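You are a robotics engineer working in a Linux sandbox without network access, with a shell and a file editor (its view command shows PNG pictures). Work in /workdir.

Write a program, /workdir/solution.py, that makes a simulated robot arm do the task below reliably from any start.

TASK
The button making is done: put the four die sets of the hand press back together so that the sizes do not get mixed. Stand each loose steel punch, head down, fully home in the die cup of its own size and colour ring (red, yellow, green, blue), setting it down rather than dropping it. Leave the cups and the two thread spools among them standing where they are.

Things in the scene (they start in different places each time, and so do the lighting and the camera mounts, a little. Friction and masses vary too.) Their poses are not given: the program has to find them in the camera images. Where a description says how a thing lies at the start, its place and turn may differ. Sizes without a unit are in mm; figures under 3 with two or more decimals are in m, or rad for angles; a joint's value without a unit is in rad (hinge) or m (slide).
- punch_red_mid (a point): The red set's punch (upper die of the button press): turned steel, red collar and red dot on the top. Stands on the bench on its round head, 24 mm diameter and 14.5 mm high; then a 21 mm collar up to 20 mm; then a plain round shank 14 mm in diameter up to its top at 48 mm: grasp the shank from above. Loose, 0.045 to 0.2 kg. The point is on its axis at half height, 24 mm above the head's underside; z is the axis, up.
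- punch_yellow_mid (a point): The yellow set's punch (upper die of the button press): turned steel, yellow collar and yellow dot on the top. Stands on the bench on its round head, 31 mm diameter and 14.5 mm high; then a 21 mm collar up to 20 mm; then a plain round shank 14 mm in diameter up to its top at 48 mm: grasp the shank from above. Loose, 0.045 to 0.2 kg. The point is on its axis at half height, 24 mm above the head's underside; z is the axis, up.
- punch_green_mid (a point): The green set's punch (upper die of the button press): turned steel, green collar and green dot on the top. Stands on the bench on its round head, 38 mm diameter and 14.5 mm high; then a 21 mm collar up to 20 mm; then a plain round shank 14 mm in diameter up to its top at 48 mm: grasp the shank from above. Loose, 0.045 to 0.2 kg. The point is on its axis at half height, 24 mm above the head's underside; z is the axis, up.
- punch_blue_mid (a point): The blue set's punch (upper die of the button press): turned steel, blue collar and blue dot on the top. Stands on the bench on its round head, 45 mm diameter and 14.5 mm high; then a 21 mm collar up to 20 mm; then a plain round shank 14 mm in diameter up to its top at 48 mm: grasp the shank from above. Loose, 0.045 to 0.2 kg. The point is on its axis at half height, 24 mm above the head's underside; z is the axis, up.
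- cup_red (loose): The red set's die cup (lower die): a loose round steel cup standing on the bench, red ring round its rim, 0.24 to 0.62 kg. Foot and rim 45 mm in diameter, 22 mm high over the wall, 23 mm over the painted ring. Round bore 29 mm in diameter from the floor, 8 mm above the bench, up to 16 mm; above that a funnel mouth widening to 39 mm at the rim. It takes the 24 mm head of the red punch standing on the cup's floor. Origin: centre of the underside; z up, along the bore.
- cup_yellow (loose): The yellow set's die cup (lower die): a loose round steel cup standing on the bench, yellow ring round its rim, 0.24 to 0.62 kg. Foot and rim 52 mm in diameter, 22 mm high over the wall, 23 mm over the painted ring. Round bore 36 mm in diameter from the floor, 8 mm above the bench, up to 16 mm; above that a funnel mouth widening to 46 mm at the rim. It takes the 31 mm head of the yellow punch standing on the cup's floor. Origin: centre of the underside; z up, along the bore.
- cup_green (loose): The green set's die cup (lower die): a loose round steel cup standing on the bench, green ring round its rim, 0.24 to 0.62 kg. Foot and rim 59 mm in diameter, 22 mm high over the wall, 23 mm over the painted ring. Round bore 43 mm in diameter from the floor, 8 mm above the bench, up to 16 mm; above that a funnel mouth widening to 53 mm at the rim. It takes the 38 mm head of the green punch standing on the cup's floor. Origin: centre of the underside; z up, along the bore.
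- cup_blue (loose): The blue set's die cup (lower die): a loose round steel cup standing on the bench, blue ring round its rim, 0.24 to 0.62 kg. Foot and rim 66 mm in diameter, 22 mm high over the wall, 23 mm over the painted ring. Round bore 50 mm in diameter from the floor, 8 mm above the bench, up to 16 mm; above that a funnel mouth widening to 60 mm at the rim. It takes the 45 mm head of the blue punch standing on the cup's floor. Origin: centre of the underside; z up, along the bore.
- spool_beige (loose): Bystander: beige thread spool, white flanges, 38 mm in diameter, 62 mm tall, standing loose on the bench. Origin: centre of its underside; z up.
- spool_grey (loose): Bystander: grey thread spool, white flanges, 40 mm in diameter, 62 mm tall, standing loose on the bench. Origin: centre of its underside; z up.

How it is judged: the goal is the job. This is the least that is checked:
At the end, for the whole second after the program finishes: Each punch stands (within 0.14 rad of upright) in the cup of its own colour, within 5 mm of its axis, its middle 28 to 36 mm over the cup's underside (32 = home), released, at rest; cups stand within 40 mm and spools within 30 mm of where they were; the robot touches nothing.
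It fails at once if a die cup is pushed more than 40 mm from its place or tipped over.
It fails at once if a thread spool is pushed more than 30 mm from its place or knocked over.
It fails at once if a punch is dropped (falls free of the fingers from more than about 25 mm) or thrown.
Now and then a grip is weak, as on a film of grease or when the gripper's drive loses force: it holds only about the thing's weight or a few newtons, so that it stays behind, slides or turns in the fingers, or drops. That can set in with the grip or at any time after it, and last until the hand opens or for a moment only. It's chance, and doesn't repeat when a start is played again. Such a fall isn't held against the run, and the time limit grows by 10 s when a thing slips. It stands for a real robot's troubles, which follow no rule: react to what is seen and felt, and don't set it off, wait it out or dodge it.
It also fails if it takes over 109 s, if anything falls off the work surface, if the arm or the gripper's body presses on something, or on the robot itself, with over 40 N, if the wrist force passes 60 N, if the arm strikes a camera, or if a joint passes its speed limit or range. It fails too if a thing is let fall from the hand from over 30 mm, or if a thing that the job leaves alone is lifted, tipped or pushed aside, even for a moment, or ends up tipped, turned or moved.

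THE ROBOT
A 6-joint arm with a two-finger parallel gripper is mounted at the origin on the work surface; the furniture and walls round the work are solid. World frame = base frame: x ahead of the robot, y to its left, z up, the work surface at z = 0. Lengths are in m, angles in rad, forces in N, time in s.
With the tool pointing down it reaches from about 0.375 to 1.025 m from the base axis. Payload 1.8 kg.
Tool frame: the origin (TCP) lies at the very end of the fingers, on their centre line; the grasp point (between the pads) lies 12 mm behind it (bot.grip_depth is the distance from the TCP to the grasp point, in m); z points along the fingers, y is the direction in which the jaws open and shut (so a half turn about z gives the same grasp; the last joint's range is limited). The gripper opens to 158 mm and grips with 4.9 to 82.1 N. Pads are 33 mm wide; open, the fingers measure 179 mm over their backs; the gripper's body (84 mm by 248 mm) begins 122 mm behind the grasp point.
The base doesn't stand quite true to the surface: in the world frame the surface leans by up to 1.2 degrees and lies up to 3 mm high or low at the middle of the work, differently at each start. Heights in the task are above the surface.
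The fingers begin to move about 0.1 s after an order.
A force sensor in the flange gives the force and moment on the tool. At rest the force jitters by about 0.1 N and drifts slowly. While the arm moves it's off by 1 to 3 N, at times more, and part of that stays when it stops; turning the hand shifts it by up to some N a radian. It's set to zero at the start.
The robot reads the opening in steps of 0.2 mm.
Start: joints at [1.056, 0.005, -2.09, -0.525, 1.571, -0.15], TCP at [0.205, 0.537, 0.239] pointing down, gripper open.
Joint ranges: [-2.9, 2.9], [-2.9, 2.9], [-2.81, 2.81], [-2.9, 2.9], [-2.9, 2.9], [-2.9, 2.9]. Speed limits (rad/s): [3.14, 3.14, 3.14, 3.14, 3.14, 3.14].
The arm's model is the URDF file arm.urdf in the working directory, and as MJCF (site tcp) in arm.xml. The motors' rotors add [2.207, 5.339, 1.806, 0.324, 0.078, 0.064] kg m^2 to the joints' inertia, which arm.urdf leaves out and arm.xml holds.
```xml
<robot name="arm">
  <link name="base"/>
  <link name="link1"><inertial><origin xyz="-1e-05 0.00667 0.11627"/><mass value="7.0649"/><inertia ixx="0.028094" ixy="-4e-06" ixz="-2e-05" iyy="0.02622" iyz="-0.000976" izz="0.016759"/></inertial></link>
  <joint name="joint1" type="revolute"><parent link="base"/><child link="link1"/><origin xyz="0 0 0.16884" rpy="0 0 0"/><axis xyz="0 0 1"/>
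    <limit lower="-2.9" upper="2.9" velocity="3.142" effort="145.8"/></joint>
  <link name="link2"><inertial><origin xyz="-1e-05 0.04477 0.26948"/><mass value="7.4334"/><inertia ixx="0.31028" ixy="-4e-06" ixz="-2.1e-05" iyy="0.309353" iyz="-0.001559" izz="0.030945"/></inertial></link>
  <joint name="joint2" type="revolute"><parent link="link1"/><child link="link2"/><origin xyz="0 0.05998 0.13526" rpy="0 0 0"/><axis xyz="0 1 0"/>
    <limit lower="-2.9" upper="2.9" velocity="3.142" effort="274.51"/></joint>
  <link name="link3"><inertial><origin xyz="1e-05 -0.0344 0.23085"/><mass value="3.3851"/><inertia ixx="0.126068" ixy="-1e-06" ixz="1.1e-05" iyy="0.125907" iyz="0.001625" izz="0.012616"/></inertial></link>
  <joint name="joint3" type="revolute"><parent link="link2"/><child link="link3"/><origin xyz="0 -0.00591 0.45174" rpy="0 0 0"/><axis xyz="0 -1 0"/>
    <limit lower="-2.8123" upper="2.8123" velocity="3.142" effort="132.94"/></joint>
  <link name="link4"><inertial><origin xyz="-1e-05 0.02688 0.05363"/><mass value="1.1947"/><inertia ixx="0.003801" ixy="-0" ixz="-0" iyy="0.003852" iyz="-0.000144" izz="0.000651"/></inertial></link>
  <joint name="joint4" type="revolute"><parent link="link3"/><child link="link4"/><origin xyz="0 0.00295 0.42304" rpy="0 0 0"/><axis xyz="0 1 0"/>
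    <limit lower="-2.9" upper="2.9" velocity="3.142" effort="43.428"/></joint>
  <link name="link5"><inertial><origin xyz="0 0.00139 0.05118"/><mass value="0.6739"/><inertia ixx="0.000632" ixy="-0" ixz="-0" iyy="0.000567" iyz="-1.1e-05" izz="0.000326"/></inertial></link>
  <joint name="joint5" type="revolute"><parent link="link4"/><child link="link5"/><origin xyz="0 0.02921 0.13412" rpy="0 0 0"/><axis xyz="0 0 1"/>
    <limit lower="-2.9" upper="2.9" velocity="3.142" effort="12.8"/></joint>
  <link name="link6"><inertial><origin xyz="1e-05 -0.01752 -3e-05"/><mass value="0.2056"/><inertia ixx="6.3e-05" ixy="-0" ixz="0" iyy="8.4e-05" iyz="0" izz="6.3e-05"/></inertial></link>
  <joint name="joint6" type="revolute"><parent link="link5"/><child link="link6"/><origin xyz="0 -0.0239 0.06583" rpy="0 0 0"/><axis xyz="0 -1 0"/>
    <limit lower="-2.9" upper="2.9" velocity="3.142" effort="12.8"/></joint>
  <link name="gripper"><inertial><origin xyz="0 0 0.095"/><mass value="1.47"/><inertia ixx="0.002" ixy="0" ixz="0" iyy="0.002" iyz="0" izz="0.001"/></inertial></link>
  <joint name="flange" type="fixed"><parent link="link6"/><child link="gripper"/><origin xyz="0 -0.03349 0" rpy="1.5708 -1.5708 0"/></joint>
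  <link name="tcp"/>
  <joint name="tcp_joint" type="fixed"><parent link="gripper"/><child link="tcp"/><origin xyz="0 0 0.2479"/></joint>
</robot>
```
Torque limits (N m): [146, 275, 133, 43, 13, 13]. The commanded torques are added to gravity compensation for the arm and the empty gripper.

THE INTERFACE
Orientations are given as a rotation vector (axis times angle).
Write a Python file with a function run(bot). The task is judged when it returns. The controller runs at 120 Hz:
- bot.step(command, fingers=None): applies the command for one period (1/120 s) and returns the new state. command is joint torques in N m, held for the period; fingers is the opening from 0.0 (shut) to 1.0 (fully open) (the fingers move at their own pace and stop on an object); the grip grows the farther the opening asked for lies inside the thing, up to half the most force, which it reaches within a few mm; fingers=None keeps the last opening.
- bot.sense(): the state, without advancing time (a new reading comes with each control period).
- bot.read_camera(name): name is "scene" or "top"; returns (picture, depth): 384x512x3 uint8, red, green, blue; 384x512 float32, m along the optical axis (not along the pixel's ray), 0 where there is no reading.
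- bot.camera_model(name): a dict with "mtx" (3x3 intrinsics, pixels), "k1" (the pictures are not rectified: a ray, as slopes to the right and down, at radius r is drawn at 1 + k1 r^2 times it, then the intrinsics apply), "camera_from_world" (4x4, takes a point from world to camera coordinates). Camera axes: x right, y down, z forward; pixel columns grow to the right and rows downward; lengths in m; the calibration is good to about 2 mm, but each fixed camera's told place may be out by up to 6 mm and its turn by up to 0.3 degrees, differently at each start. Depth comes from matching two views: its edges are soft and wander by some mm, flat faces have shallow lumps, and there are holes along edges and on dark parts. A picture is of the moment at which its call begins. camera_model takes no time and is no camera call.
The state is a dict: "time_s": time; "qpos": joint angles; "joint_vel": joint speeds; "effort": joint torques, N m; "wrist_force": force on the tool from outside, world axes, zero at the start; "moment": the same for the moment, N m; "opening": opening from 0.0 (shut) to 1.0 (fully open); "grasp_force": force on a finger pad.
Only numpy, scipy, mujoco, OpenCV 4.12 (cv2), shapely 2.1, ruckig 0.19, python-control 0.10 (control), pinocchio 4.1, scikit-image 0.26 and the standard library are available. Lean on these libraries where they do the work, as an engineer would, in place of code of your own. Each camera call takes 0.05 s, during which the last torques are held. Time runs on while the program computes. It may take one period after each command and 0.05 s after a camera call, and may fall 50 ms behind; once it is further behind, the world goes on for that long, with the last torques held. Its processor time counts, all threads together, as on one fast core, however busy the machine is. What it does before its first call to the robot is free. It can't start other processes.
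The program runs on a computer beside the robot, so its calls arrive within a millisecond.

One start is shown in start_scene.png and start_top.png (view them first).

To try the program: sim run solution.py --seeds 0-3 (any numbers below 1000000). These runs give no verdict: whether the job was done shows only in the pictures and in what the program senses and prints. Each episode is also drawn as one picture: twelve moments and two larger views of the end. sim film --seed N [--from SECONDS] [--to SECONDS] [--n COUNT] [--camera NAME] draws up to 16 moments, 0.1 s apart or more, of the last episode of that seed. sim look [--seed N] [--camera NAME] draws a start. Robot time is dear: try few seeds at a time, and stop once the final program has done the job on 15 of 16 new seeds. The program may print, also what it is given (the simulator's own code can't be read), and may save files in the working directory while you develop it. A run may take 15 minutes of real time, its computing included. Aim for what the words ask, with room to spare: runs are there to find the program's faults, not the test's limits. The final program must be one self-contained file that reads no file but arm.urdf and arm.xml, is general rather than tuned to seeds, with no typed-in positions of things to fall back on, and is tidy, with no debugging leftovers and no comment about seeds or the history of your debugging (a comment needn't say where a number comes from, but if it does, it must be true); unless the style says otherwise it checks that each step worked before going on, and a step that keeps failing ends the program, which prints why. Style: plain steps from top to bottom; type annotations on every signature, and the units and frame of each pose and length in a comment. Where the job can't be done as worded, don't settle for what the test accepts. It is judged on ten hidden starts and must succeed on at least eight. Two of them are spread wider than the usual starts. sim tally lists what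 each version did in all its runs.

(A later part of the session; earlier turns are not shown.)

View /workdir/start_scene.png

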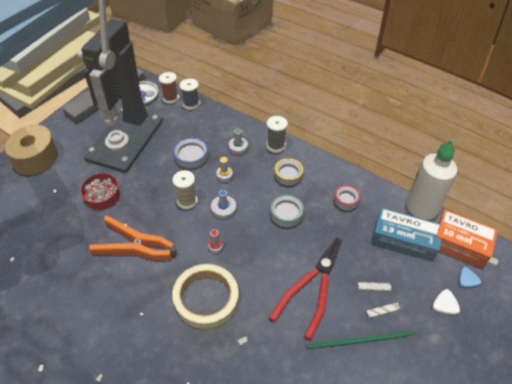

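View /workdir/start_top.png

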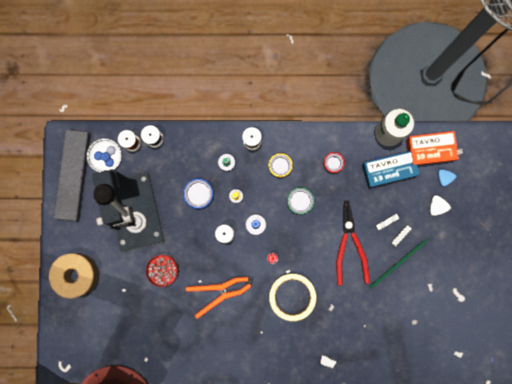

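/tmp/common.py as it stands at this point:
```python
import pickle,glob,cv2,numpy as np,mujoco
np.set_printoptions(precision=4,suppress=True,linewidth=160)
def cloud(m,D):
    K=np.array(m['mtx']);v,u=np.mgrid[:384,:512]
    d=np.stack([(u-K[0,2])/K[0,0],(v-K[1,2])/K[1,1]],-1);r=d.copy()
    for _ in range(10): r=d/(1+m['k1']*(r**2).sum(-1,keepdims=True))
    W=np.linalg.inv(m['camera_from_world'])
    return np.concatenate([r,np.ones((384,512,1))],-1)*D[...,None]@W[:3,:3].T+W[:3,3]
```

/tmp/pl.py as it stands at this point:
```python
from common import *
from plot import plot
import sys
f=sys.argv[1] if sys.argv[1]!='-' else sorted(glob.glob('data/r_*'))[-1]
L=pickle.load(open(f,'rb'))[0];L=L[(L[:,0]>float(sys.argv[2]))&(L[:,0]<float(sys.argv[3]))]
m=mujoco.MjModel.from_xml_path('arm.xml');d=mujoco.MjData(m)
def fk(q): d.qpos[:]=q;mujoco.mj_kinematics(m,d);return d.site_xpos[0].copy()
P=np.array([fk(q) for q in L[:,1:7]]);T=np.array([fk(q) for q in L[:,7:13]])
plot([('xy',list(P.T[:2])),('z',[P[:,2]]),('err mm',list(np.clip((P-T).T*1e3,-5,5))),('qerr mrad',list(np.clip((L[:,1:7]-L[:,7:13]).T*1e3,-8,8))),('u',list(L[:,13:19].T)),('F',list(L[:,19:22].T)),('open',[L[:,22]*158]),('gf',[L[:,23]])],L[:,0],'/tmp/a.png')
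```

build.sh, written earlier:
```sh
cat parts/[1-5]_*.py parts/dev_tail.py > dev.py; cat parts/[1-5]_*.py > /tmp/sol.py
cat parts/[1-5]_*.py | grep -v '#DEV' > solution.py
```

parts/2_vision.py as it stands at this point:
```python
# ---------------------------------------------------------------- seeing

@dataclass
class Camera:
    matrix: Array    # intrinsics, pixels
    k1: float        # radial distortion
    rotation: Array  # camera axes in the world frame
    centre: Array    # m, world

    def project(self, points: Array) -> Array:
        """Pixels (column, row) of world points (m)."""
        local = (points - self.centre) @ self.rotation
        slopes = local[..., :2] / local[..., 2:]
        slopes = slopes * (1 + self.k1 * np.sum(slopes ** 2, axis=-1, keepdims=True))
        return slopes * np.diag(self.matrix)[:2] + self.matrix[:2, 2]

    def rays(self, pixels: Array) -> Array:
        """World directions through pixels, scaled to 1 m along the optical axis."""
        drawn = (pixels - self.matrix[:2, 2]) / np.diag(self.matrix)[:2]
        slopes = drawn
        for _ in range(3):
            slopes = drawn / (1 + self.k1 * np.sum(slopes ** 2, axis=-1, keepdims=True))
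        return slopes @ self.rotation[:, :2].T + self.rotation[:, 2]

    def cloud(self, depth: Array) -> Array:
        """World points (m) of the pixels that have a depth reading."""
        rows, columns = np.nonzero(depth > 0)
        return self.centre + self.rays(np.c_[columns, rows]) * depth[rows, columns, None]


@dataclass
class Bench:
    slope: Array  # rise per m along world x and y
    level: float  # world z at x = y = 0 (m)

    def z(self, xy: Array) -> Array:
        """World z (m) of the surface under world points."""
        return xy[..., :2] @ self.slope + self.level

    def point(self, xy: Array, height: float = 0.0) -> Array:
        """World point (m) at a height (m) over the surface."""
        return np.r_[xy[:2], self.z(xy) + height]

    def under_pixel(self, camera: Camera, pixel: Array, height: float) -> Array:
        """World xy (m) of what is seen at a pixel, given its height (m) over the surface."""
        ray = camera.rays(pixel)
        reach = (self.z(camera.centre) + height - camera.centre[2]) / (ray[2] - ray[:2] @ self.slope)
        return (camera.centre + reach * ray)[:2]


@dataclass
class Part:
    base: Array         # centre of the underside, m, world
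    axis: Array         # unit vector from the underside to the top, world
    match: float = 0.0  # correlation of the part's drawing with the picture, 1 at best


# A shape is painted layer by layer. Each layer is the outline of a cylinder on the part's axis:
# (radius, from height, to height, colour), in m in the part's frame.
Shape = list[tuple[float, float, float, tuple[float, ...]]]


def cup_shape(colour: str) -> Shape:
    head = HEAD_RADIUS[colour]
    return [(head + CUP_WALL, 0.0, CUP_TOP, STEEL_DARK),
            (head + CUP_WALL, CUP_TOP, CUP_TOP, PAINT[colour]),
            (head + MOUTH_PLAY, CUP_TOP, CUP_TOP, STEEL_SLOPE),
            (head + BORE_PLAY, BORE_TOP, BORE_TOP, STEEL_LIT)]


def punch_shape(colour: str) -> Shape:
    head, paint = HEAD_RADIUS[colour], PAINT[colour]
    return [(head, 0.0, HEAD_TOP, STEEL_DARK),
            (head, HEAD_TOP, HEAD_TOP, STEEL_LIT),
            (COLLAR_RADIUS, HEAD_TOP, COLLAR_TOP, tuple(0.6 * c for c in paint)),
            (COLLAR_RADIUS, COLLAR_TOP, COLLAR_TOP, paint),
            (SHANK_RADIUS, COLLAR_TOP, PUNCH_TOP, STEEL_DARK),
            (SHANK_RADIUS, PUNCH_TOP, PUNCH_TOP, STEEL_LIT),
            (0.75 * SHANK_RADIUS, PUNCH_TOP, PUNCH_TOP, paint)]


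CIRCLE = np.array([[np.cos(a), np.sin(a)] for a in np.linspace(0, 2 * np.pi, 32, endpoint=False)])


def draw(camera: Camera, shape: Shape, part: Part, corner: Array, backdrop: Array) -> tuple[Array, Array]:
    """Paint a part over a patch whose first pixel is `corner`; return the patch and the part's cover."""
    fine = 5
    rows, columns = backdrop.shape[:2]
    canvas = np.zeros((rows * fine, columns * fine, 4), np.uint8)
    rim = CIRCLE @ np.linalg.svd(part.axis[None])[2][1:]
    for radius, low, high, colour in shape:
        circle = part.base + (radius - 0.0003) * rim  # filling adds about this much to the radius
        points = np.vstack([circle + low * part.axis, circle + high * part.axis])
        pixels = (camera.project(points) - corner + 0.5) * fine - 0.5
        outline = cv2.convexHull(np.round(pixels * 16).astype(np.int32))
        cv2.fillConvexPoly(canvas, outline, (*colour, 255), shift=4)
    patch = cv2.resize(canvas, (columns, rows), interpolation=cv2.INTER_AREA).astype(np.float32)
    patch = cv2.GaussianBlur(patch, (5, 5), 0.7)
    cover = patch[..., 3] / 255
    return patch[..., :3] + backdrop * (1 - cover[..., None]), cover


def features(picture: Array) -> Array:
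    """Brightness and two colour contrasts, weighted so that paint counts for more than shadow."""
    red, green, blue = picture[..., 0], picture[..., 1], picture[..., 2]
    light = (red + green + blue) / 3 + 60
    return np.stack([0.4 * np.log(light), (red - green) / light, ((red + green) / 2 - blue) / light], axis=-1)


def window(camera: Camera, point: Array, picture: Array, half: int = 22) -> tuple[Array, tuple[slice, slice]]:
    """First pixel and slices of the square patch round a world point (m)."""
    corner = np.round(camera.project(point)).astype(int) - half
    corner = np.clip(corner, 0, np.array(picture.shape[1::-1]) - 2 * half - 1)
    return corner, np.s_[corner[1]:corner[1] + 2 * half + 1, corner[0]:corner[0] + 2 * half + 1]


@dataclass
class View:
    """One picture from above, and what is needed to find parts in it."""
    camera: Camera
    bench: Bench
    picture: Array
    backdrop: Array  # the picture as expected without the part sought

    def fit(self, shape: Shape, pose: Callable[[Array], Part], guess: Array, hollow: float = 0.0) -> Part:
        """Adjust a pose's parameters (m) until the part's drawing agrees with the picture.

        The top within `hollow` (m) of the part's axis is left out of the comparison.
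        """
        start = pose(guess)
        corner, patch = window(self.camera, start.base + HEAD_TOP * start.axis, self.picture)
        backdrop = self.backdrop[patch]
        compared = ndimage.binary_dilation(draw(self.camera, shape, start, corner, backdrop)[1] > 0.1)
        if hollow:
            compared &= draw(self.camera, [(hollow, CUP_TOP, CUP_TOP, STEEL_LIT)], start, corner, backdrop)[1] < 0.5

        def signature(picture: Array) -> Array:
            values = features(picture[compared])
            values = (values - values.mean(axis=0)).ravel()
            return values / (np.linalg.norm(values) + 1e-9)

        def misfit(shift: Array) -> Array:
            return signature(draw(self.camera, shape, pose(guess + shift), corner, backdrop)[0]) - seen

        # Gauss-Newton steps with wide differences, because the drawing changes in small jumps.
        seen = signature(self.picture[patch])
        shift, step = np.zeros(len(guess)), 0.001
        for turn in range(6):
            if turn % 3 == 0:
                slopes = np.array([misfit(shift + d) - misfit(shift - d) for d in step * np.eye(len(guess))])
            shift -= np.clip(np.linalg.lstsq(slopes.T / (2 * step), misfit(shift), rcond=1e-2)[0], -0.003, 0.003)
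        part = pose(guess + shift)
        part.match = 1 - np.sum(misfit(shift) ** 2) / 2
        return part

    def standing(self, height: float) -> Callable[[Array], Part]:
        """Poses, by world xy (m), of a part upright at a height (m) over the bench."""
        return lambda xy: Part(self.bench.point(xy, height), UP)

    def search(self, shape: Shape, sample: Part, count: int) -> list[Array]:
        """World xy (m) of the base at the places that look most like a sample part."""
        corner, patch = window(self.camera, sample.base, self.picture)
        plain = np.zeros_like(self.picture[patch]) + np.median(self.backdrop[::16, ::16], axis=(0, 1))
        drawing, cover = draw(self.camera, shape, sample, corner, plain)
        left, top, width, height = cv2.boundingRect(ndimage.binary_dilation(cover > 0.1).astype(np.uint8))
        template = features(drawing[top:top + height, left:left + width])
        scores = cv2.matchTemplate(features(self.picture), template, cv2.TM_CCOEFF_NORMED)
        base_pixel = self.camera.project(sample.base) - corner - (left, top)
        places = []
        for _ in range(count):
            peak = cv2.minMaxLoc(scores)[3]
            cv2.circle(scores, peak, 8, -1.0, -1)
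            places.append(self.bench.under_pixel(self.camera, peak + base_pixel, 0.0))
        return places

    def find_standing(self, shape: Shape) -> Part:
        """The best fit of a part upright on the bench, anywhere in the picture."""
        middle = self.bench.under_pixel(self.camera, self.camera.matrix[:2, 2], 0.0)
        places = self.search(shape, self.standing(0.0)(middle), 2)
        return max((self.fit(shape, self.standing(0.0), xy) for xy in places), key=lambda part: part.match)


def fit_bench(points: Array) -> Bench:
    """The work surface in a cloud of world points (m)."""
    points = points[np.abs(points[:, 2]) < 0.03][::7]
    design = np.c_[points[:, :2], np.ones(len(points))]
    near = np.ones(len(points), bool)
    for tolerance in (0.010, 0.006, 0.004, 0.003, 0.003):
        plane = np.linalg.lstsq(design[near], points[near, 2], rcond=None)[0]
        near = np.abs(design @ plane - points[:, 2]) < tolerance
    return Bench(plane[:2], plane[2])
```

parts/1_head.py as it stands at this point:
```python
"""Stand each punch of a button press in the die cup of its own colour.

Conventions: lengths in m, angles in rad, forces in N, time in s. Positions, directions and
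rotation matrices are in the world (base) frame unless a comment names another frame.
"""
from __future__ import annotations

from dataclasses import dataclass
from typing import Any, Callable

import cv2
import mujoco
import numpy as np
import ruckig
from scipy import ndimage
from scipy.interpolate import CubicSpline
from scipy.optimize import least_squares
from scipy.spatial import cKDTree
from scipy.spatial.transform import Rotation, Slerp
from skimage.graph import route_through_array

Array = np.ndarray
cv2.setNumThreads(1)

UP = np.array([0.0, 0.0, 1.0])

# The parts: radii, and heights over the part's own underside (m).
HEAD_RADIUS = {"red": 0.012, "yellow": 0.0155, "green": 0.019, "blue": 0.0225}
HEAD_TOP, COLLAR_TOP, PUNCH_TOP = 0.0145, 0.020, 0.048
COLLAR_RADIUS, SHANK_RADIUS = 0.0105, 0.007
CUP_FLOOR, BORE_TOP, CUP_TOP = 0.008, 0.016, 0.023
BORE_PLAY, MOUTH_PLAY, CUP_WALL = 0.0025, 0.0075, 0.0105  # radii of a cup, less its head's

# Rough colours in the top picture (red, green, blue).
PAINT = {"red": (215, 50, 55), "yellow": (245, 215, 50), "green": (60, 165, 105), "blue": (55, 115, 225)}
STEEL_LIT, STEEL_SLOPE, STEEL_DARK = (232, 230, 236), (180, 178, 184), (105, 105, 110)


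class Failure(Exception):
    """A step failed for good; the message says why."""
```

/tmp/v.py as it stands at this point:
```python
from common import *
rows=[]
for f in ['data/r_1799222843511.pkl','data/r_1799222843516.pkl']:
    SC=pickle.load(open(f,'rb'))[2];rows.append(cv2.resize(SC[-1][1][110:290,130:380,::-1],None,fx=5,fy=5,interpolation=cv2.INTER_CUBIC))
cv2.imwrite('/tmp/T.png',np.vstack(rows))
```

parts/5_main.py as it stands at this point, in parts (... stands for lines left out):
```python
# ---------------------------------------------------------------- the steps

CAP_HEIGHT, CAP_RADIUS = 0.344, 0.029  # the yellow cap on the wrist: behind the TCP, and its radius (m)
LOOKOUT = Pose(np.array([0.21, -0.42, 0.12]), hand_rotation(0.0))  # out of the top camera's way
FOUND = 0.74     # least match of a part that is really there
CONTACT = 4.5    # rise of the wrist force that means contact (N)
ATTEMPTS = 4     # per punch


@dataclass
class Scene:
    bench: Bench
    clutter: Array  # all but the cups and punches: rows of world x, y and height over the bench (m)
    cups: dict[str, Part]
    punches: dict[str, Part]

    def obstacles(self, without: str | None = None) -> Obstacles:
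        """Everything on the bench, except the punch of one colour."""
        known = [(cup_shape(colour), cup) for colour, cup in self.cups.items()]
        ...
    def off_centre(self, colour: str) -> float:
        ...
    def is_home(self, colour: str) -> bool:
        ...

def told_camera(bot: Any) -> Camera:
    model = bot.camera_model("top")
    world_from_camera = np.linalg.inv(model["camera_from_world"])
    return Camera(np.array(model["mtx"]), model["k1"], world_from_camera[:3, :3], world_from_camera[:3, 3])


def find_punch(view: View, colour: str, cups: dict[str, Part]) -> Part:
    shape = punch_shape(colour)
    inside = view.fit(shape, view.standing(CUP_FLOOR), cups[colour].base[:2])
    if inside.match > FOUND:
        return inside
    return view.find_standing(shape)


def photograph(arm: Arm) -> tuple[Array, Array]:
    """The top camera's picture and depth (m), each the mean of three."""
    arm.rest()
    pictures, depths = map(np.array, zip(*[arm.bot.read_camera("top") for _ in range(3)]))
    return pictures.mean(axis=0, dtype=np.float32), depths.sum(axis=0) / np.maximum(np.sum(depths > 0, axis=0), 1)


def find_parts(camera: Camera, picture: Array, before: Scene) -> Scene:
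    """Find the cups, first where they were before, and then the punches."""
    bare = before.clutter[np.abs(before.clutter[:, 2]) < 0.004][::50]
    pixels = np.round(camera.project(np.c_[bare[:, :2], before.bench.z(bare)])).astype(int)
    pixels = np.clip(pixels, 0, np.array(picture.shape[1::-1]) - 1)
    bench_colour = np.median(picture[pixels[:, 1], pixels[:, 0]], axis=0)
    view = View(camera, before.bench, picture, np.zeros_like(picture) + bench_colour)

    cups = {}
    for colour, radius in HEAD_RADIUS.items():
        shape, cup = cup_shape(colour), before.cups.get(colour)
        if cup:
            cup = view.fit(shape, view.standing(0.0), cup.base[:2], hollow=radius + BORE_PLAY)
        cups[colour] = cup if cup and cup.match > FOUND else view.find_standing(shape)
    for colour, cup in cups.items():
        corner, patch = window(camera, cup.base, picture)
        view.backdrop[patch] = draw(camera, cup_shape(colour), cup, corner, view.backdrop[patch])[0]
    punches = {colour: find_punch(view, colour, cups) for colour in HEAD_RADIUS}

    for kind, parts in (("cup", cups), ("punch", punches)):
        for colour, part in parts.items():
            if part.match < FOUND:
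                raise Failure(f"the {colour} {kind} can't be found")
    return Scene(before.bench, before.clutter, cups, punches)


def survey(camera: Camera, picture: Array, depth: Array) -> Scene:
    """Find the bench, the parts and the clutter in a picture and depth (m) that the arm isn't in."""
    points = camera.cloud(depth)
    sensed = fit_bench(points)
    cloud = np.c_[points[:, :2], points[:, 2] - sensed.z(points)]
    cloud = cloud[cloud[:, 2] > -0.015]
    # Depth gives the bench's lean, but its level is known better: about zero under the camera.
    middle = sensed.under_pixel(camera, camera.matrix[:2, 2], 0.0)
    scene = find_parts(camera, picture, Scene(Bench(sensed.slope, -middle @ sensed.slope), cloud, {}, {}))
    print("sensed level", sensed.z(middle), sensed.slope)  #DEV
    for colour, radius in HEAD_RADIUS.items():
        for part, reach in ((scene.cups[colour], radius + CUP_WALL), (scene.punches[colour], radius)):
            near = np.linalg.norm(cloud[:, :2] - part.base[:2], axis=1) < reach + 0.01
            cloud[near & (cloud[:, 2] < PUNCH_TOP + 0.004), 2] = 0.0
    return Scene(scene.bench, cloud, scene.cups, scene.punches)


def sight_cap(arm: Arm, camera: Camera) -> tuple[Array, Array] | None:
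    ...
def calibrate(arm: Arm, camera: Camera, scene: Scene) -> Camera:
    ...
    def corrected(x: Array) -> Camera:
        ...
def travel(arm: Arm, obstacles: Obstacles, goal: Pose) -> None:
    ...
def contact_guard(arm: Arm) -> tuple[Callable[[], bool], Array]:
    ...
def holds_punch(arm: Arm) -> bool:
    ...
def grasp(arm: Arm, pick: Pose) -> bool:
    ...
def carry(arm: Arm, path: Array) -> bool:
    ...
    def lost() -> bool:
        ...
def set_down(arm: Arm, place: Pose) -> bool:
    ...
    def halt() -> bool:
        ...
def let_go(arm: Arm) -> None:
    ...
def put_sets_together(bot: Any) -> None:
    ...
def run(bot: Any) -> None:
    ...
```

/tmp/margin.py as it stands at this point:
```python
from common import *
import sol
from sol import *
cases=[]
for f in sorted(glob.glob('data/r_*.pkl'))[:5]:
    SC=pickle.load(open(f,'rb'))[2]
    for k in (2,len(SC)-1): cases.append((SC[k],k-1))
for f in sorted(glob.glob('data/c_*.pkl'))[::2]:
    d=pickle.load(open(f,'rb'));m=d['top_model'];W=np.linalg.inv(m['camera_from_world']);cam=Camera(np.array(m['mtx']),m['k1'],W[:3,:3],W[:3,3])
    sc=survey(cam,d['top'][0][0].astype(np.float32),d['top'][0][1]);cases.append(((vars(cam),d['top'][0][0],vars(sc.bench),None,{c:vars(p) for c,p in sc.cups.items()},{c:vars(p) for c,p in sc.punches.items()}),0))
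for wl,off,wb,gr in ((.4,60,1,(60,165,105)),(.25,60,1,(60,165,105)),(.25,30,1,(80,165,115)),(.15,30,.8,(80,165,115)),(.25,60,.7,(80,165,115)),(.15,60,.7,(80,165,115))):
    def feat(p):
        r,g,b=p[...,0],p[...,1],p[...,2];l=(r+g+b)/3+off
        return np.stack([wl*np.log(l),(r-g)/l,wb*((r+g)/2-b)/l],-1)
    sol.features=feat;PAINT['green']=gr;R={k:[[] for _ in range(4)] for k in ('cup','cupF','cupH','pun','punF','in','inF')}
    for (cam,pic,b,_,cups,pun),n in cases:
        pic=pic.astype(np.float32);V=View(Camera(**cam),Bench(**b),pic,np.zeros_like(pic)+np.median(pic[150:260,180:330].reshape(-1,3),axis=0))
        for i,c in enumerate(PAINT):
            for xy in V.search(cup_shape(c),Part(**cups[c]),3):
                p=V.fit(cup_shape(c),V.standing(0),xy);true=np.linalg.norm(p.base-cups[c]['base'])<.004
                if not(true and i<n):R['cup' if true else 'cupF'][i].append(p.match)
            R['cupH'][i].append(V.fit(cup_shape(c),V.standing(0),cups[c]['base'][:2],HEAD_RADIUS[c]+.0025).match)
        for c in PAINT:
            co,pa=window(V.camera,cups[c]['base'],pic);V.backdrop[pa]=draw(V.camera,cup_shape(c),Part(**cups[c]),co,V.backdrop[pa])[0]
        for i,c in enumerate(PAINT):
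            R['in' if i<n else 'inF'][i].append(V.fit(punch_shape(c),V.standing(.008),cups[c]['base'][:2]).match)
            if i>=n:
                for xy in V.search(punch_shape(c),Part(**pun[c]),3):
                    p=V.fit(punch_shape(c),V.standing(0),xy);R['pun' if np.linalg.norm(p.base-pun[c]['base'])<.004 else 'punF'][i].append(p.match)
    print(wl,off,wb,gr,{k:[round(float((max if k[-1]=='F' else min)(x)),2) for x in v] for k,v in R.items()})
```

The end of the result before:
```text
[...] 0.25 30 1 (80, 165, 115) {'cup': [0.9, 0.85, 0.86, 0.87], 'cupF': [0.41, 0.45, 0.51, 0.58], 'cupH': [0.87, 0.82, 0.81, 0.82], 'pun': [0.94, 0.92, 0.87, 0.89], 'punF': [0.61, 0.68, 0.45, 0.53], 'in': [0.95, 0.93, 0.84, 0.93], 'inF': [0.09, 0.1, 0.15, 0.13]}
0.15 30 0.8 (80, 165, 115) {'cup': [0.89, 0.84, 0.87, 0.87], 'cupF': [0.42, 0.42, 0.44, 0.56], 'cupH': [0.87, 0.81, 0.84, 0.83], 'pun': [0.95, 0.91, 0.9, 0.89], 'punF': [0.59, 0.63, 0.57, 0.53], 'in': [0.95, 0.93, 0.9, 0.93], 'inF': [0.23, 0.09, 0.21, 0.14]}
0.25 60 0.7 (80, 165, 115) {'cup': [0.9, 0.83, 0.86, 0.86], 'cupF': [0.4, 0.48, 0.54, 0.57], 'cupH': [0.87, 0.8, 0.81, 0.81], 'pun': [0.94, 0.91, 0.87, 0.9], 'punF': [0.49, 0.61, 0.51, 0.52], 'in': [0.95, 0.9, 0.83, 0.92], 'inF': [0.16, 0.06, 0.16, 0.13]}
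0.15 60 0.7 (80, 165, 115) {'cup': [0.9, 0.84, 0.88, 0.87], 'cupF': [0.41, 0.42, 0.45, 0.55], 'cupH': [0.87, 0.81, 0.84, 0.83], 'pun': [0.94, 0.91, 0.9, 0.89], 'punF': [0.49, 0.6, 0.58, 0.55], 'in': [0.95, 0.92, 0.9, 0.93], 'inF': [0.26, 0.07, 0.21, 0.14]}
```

```bash
cd /workdir; python3 - <<'E'
s=open('parts/2_vision.py').read()
s=s.replace("0.4 * np.log(light), (red - green) / light, ((red + green) / 2 - blue) / light","0.2 * np.log(light), (red - green) / light, 0.75 * ((red + green) / 2 - blue) / light").replace("/ 3 + 60","/ 3 + 50")
s=s.replace("return np.stack([0.2","return np.stack([0.2").replace("- blue) / light], axis=-1)","- blue) / light],\n                    axis=-1)")
open('parts/2_vision.py','w').write(s)
s=open('parts/1_head.py').read().replace("(60, 165, 105)","(80, 165, 115)");open('parts/1_head.py','w').write(s)
E
cat > /tmp/v.py <<'E'
from common import *
rows=[]
for f in ['data/r_1799222946044.pkl','data/r_1799222946048.pkl','data/r_1799222946042.pkl']:
    SC=pickle.load(open(f,'rb'))[2];rows.append(cv2.resize(SC[-1][1][120:290,140:400,::-1],None,fx=4,fy=4,interpolation=cv2.INTER_CUBIC))
cv2.imwrite('/tmp/T.png',np.vstack(rows))
E
python3 /tmp/v.py
```

View /tmp/T.png

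View /workdir/pics/film_31_1.png

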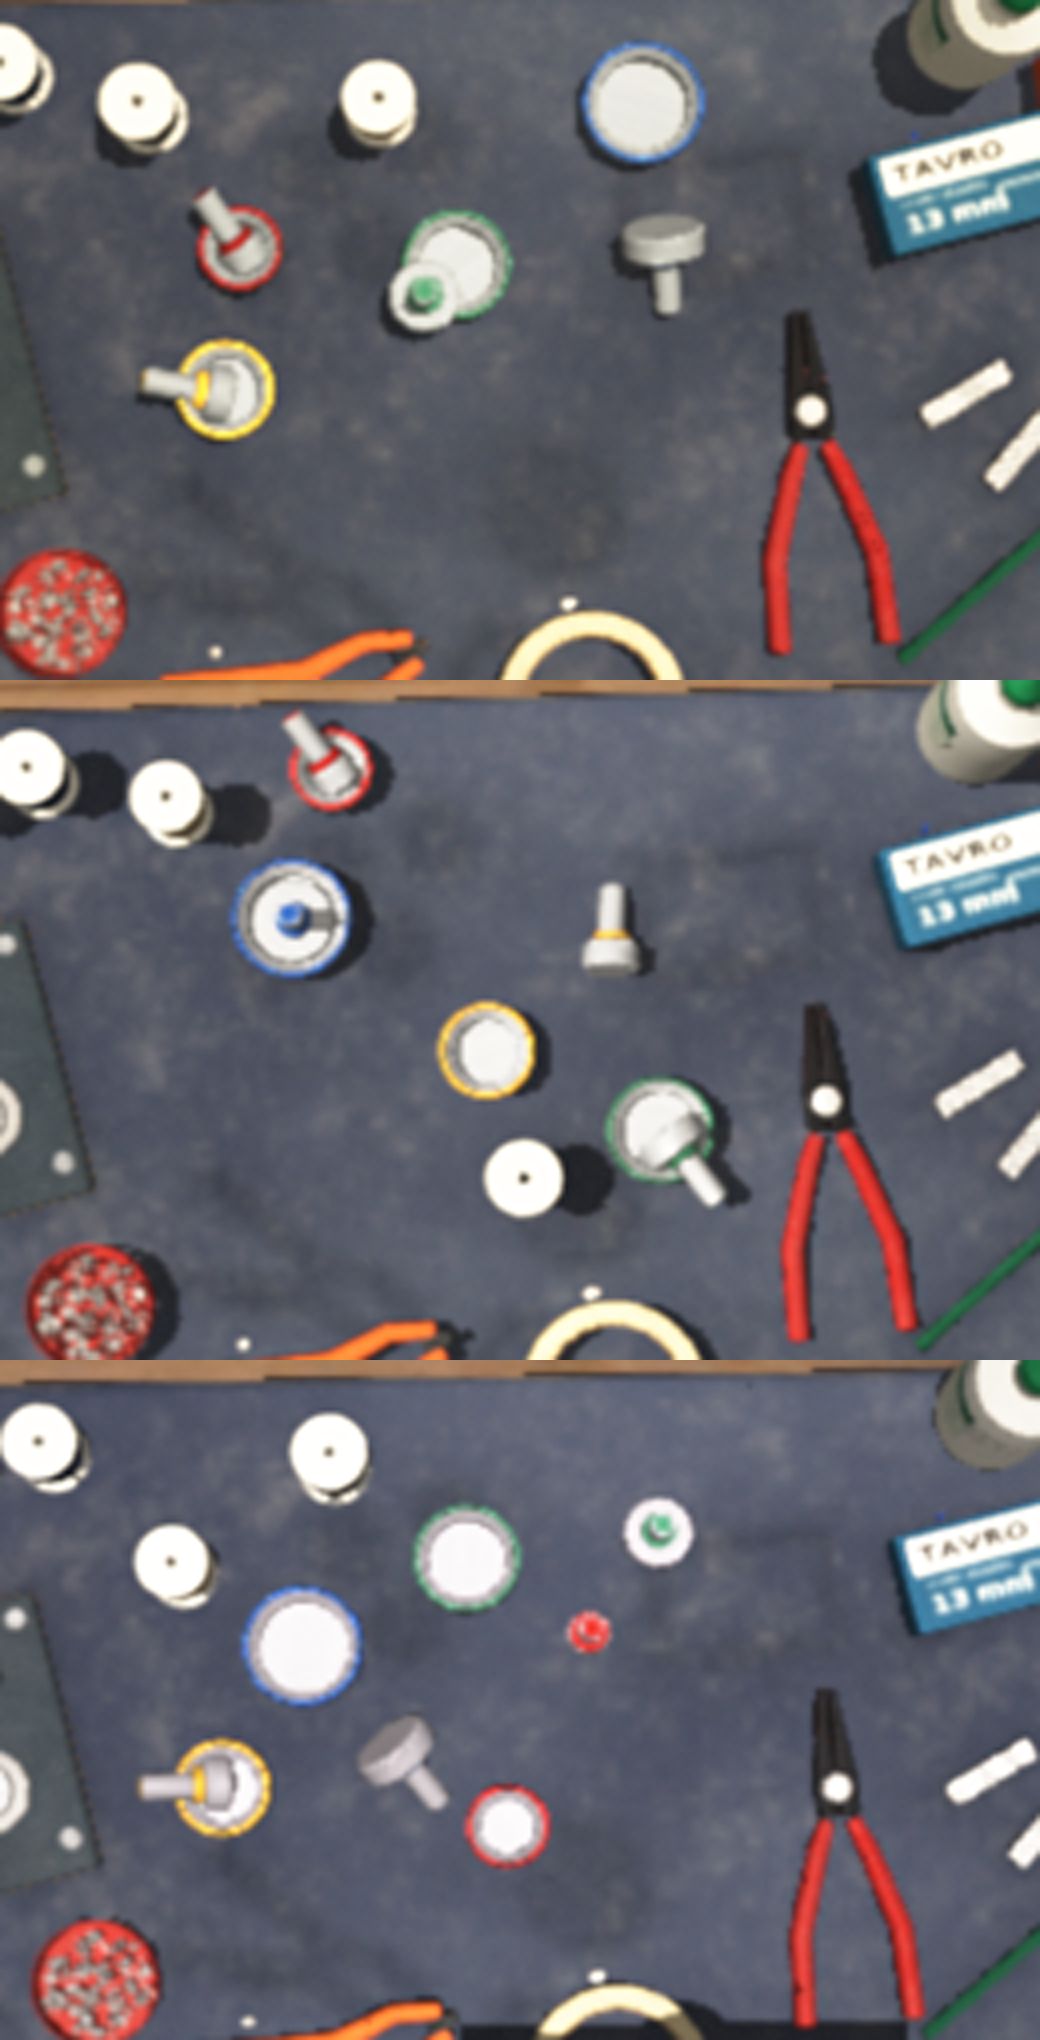

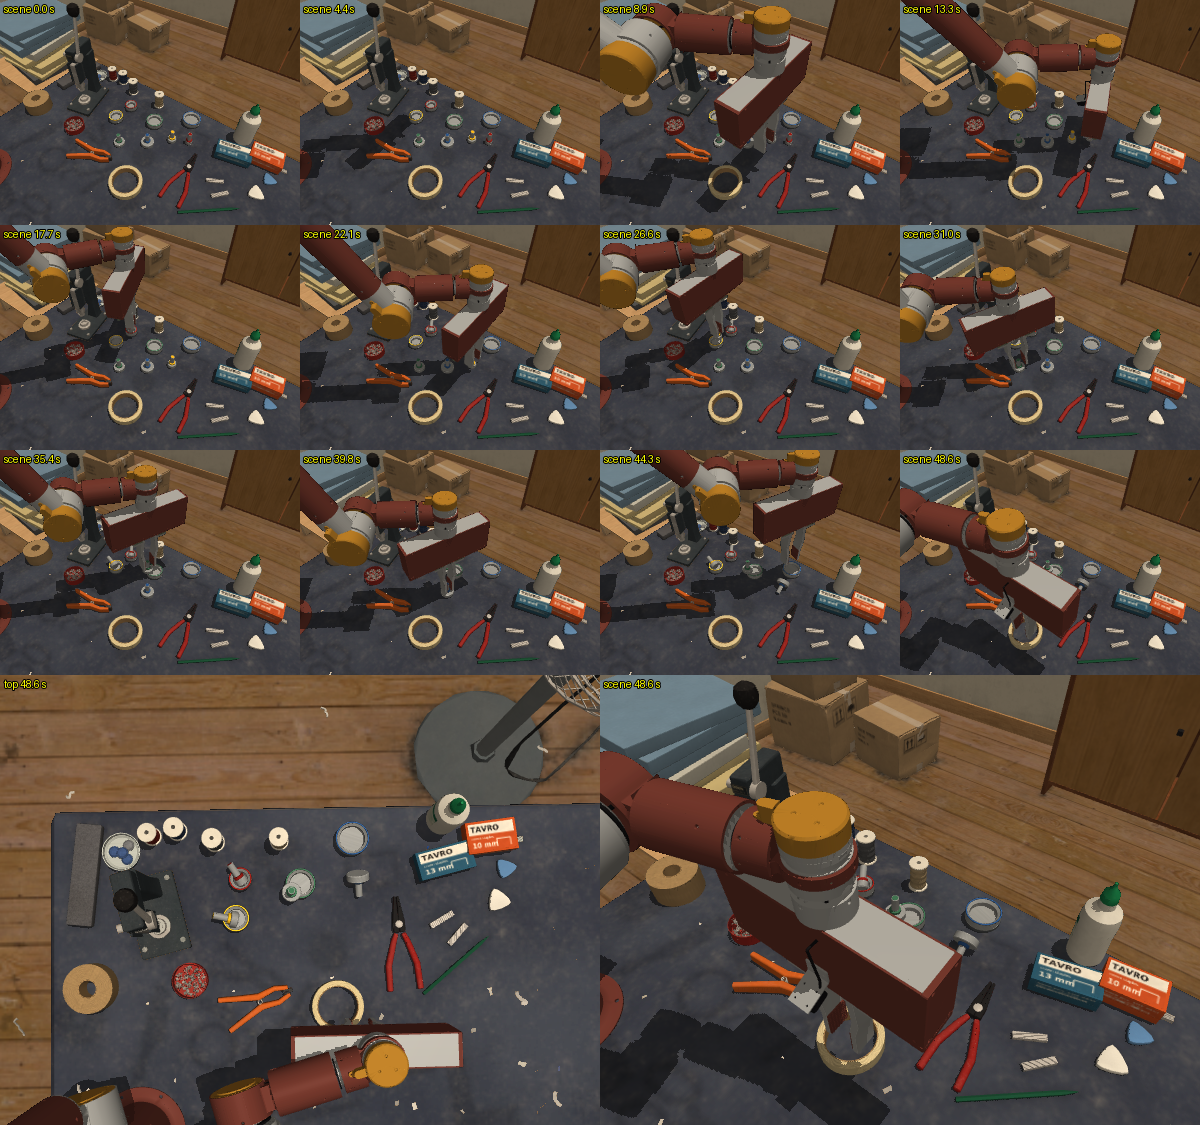

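```bash
cd /workdir; python3 /tmp/pl.py data/r_1799222946042.pkl 10 18
```

View /tmp/a.png

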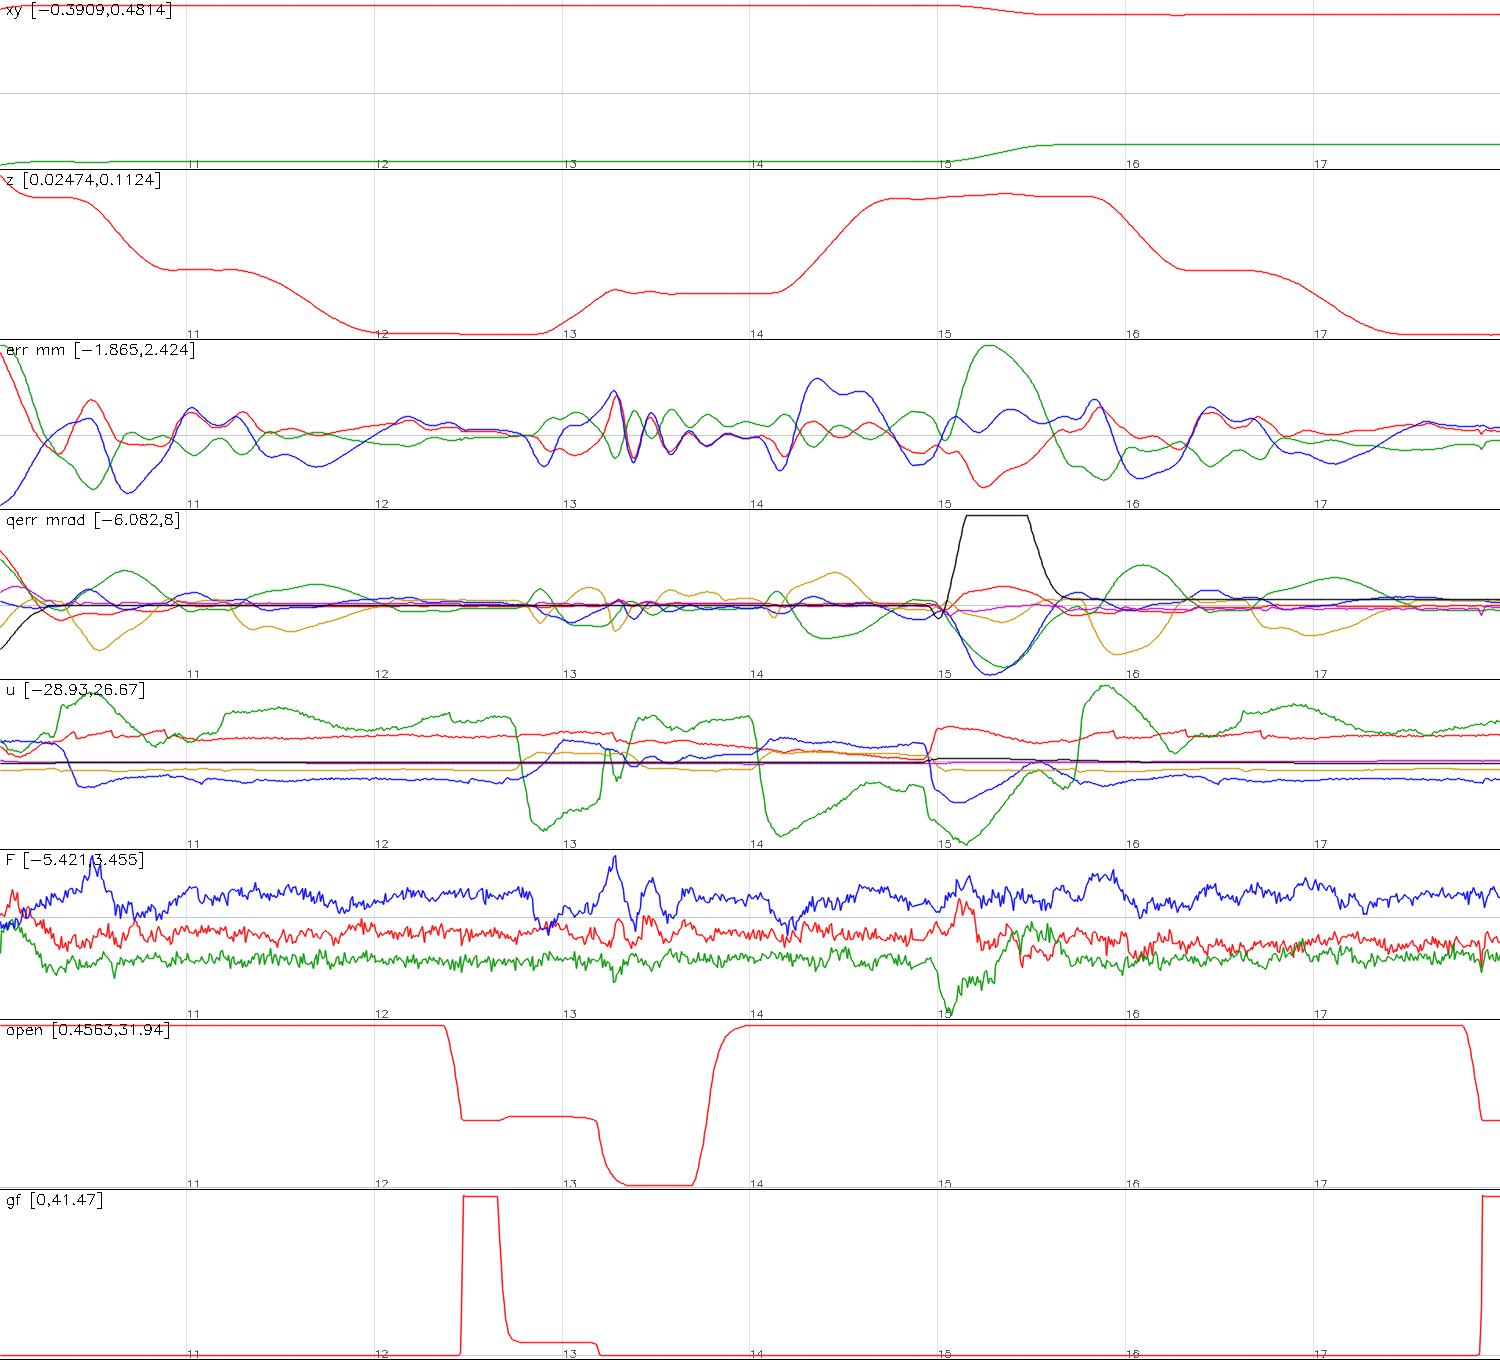

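```bash
cd /workdir; python3 - <<'E'
s=open('parts/2_vision.py').read()
s=s.replace('''CIRCLE = np''','''def toppled_shape(colour: str, top_seen: bool) -> Shape:
    """A punch on its side, which the light falls on; `top_seen` if its shank points toward the camera."""
    head = HEAD_RADIUS[colour]
    layers = [(head, 0.0, HEAD_TOP, STEEL_SLOPE), (COLLAR_RADIUS, HEAD_TOP, COLLAR_TOP, PAINT[colour]),
              (SHANK_RADIUS, COLLAR_TOP, PUNCH_TOP, STEEL_SLOPE)]
    return layers if top_seen else layers[::-1]


CIRCLE = np''')
a=s.index("def features");b=s.index("def window")
s=s[:a]+'''def features(picture: Array, brightness: float = 0.2) -> Array:
    """Brightness and two colour contrasts. By default paint counts for much more than shadow."""
    red, green, blue = picture[..., 0], picture[..., 1], picture[..., 2]
    light = (red + green + blue) / 3 + 50
    return np.stack([brightness * np.log(light), (red - green) / light, 0.75 * ((red + green) / 2 - blue) / light], -1)


'''+s[b:]
s=s.replace("def fit(self, shape: Shape, pose: Callable[[Array], Part], guess: Array, hollow: float = 0.0) -> Part:","def fit(self, shape: Shape, pose: Callable[[Array], Part], guess: Array, hollow: float = 0.0,\n            brightness: float = 0.2) -> Part:")
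s=s.replace("compared = ndimage.binary_dilation(draw(self.camera, shape, start, corner, backdrop)[1] > 0.1)","cover = draw(self.camera, shape, start, corner, backdrop)[1]\n        compared = ndimage.binary_dilation(cover > 0.1, iterations=1 + round(2 * np.linalg.norm(start.axis[:2])))")
s=s.replace("features(picture[compared])","features(picture[compared], brightness)")
s=s.replace('''    def search(self''','''    def tilting(self, height: float, radius: float) -> Callable[[Array], Part]:
        """Poses of a punch whose head, of some radius (m), rests at a height (m) over the bench.

        The parameters are the base's world xy (m) and the tilt, as an arc along world xy at ARC m.
        """
        def pose(x: Array) -> Part:
            axis = Rotation.from_rotvec(np.array([-x[3], x[2], 0.0]) / ARC).apply(UP)
            rise = radius * np.linalg.norm(axis[:2]) - HEAD_TOP * min(axis[2], 0.0)
            return Part(self.bench.point(x, height + rise), axis)
        return pose

    def paint(self, shape: Shape, part: Part) -> None:
        """Add a part to the backdrop."""
        corner, patch = window(self.camera, part.base, self.picture)
        self.backdrop[patch] = draw(self.camera, shape, part, corner, self.backdrop[patch])[0]

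    def explains(self, shape: Shape, part: Part) -> float:
        """How much closer to the picture the backdrop gets with the part painted on it."""
        corner, patch = window(self.camera, part.base + HEAD_TOP * part.axis, self.picture)
        seen, backdrop = features(self.picture[patch], 0.5), self.backdrop[patch]
        drawing = draw(self.camera, shape, part, corner, backdrop)[0]
        return float(np.sum((seen - features(backdrop, 0.5)) ** 2) - np.sum((seen - features(drawing, 0.5)) ** 2))

    def search(self''')
s=s.replace("CIRCLE = np","ARC = 0.03  # radius (m) at which tilts are measured as lengths\nCIRCLE = np")
open('parts/2_vision.py','w').write(s)

s=open('parts/5_main.py').read()
s=s.replace('''    clutter: Array  #''','''    picture: Array  # from the top camera, at the start
    clutter: Array  #''')
a=s.index("def find_punch");b=s.index("def photograph")
s=s[:a]+'''def find_upright_punch(view: View, colour: str, cup: Part) -> Part:
    """The best fit of a punch with its head down: in its cup, on the cup's rim, or on the bench."""
    shape, radius = punch_shape(colour), HEAD_RADIUS[colour]
    inside = view.fit(shape, view.tilting(CUP_FLOOR, radius), np.r_[cup.base[:2], 0.0, 0.0])
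    if inside.match > FOUND:
        return inside
    punch = view.find_standing(shape)
    if np.linalg.norm(punch.base - cup.base) < 2 * radius + CUP_WALL - 0.005:
        return view.fit(shape, view.standing(CUP_TOP), punch.base[:2])
    return punch


def find_toppled_punch(view: View, colour: str, cups: dict[str, Part], first_picture: Array) -> Part:
    """The best fit of a punch on its side: in a cup, or where the bench has become brighter."""
    radius = HEAD_RADIUS[colour]
    gained = (view.picture - np.maximum(first_picture, view.backdrop)).min(axis=-1)
    columns, rows = np.meshgrid(*map(np.arange, gained.shape[::-1]))
    rays = view.camera.rays(np.stack([columns, rows], axis=-1))
    gained[view.camera.centre[0] - rays[..., 0] / rays[..., 2] * view.camera.centre[2] < LOOKOUT.position[0] + 0.06] = 0
    pixel = cv2.minMaxLoc(cv2.GaussianBlur(np.clip(gained - 20, 0, 60), (0, 0), 5))[3]
    spot = view.bench.under_pixel(view.camera, np.array(pixel), radius)
    nearest_cup = min(cups.values(), key=lambda cup: np.linalg.norm(cup.base[:2] - spot))
    lying = np.pi / 2 + np.arctan2(radius - SHANK_RADIUS, PUNCH_TOP - HEAD_TOP)  # on head and shank's end
    fits = []
    for height, tilt, middle, behind in ((0.0, lying, spot, 0.017), (CUP_FLOOR, 1.3, nearest_cup.base[:2], 0.002)):
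        for heading in CIRCLE[::2]:
            pose, guess = view.tilting(height, radius), np.r_[middle - behind * heading, ARC * tilt * heading]
            start = pose(guess)
            shape = toppled_shape(colour, start.axis @ (view.camera.centre - start.base) > 0)
            punch = view.fit(shape, pose, guess, brightness=0.5)
            fits.append((view.explains(shape, punch), punch))
    return max(fits, key=lambda fit: fit[0])[1]


'''+s[b:]
s=s.replace("cup and cup.match > FOUND","cup and cup.match > FOUND_AGAIN")
a=s.index("    for colour, cup in cups.items():\n        corner");b=s.index("def survey")
s=s[:a]+'''        if cups[colour] is not cup and cups[colour].match < FOUND:
            raise Failure(f"the {colour} cup can't be found")
    for colour, cup in cups.items():
        view.paint(cup_shape(colour), cup)

    punches = {colour: find_upright_punch(view, colour, cup) for colour, cup in cups.items()}
    for colour in sorted(punches, key=lambda colour: -punches[colour].match):
        if punches[colour].match > FOUND:
            view.paint(punch_shape(colour), punches[colour])
            continue
        punches[colour] = find_toppled_punch(view, colour, cups, before.picture)
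        if punches[colour].match < FOUND:
            raise Failure(f"the {colour} punch can't be found")
    return Scene(before.bench, before.picture, before.clutter, cups, punches)


'''+s[b:]
s=s.replace("sensed.slope), cloud, {}, {})","sensed.slope), picture, cloud, {}, {})").replace("Scene(scene.bench, cloud,","Scene(scene.bench, picture, cloud,")
s=s.replace("FOUND = 0.74     # least match of a part that is really there","FOUND = 0.72     # least match of a part that is really there\nFOUND_AGAIN = 0.5  # the same for a cup at its old place, which a punch may partly hide")
open('parts/5_main.py','w').write(s)
E
sh build.sh; cat > /tmp/top.py <<'E'
from common import *
import sol,time
from sol import *
tiles=[]
def load(f,k):
    SC=pickle.load(open(f,'rb'))[2];cam,pic,b,cl,cups,pun=SC[k];pic=pic.astype(np.float32)
    return Camera(**cam),pic,Scene(Bench(**b),SC[0][1].astype(np.float32),SC[0][3],{c:Part(**p) for c,p in cups.items()},{c:Part(**p) for c,p in pun.items()}),len(SC)
if __name__=='__main__':
  for f in sorted(glob.glob('data/r_*.pkl'))[:5]:
    cam,pic,bef,n=load(f,-1);sc=find_parts(cam,pic,bef);print([(round(float(np.arccos(p.axis[2])),3),round(1e3*sc.off_centre(c),1),round(float(p.match),2)) for c,p in sc.punches.items()])
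  for f in ['data/r_1799222946044.pkl','data/r_1799222946048.pkl','data/r_1799222946042.pkl']:
    cam,pic,bef,n=load(f,-1)
    V=View(cam,bef.bench,pic,np.zeros_like(pic)+np.median(pic[150:260,180:330].reshape(-1,3),axis=0))
    cups={c:V.fit(cup_shape(c),V.standing(0),p.base[:2],HEAD_RADIUS[c]+.0025) for c,p in bef.cups.items()}
    for c in PAINT:V.paint(cup_shape(c),cups[c])
    row=[]
    for c in PAINT:
        # leave only this punch's surroundings in the picture
        u=find_upright_punch(V,c,cups[c]);ctr=cam.project(cups[c].base)
        hint={('44','blue'):(306,184),('48','yellow'):(293,183),('42','blue'):(241,220)}.get((f[-6:-4],c),ctr)
        mk=np.hypot(*(np.indices(pic.shape[:2])[::-1]-np.array(hint)[:,None,None]))<27
        V2=View(cam,bef.bench,np.where(mk[...,None],pic,bef.picture),V.backdrop);t0=time.process_time()
        p=find_toppled_punch(V2,c,cups,bef.picture)
        print(f[-6:-4],c,'cup %.2f %.1f'%(cups[c].match,1e3*np.linalg.norm(cups[c].base-bef.cups[c].base)),'upright %.2f tilt %.2f z %.3f'%(u.match,np.arccos(u.axis[2]),u.base[2]),'toppled %.2f tilt %.0f z %.3f t %.2f'%(p.match,np.degrees(np.arccos(p.axis[2])),p.base[2],time.process_time()-t0))
        sh=toppled_shape(c,p.axis@(cam.centre-p.base)>0)
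        if u.match>FOUND:p=u;sh=punch_shape(c)
        co,pa=window(cam,p.base+.0145*p.axis,pic);row+=[pic[pa],draw(cam,sh,p,co,V.backdrop[pa])[0]]
    tiles.append(np.hstack(row))
  cv2.imwrite('/tmp/T.png',cv2.resize(np.vstack(tiles)[...,::-1],None,fx=4,fy=4,interpolation=cv2.INTER_CUBIC).clip(0,255).astype(np.uint8))
E
OMP_NUM_THREADS=1 python3 /tmp/top.py
```

View /tmp/T.png

```text
[(0.007, 2.0, 0.98), (0.0, 1.5, 0.94), (0.033, 2.3, 0.9), (0.018, 2.4, 0.97)]
[(0.022, 1.8, 0.97), (0.037, 1.7, 0.93), (0.019, 1.7, 0.87), (0.0, 162.9, 0.91)]
[(0.023, 2.3, 0.97), (0.009, 1.8, 0.92), (0.022, 1.4, 0.94), (0.032, 2.7, 0.94)]
[(0.028, 2.0, 0.98), (0.038, 2.3, 0.94), (0.006, 1.9, 0.92), (0.037, 2.1, 0.94)]
[(0.055, 2.1, 0.97), (0.066, 2.2, 0.95), (0.059, 2.1, 0.95), (0.018, 2.4, 0.96)]
44 red cup 0.85 0.1 upright 0.45 tilt 0.00 z 0.003 toppled 0.67 tilt 77 z 0.019 t 0.25
44 yellow cup 0.83 0.1 upright 0.41 tilt 0.00 z 0.001 toppled 0.93 tilt 86 z 0.024 t 0.25
44 green cup 0.66 0.6 upright 0.93 tilt 0.00 z 0.023 toppled 0.67 tilt 124 z 0.024 t 0.26
44 blue cup 0.91 0.1 upright 0.46 tilt 0.00 z 0.002 toppled 0.84 tilt 114 z 0.026 t 0.26
48 red cup 0.82 0.3 upright 0.45 tilt 0.00 z 0.001 toppled 0.86 tilt 85 z 0.021 t 0.25
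48 yellow cup 0.88 0.1 upright 0.55 tilt 0.00 z 0.002 toppled 0.86 tilt 99 z 0.016 t 0.25
48 green cup 0.79 0.8 upright 0.51 tilt 0.00 z -0.004 toppled 0.75 tilt 80 z 0.025 t 0.25
48 blue cup 0.86 0.2 upright 0.91 tilt 0.03 z 0.010 toppled 0.61 tilt 97 z 0.034 t 0.26
42 red cup 0.94 0.0 upright 0.97 tilt 0.00 z 0.000 toppled 0.50 tilt 128 z 0.018 t 0.25
42 yellow cup 0.86 0.1 upright 0.43 tilt 0.00 z -0.005 toppled 0.94 tilt 80 z 0.023 t 0.25
42 green cup 0.93 0.1 upright 0.94 tilt 0.00 z 0.001 toppled -0.26 tilt 85 z 0.032 t 0.24
42 blue cup 0.93 0.0 upright 0.45 tilt 0.00 z 0.007 toppled 0.86 tilt 113 z 0.026 t 0.25
```

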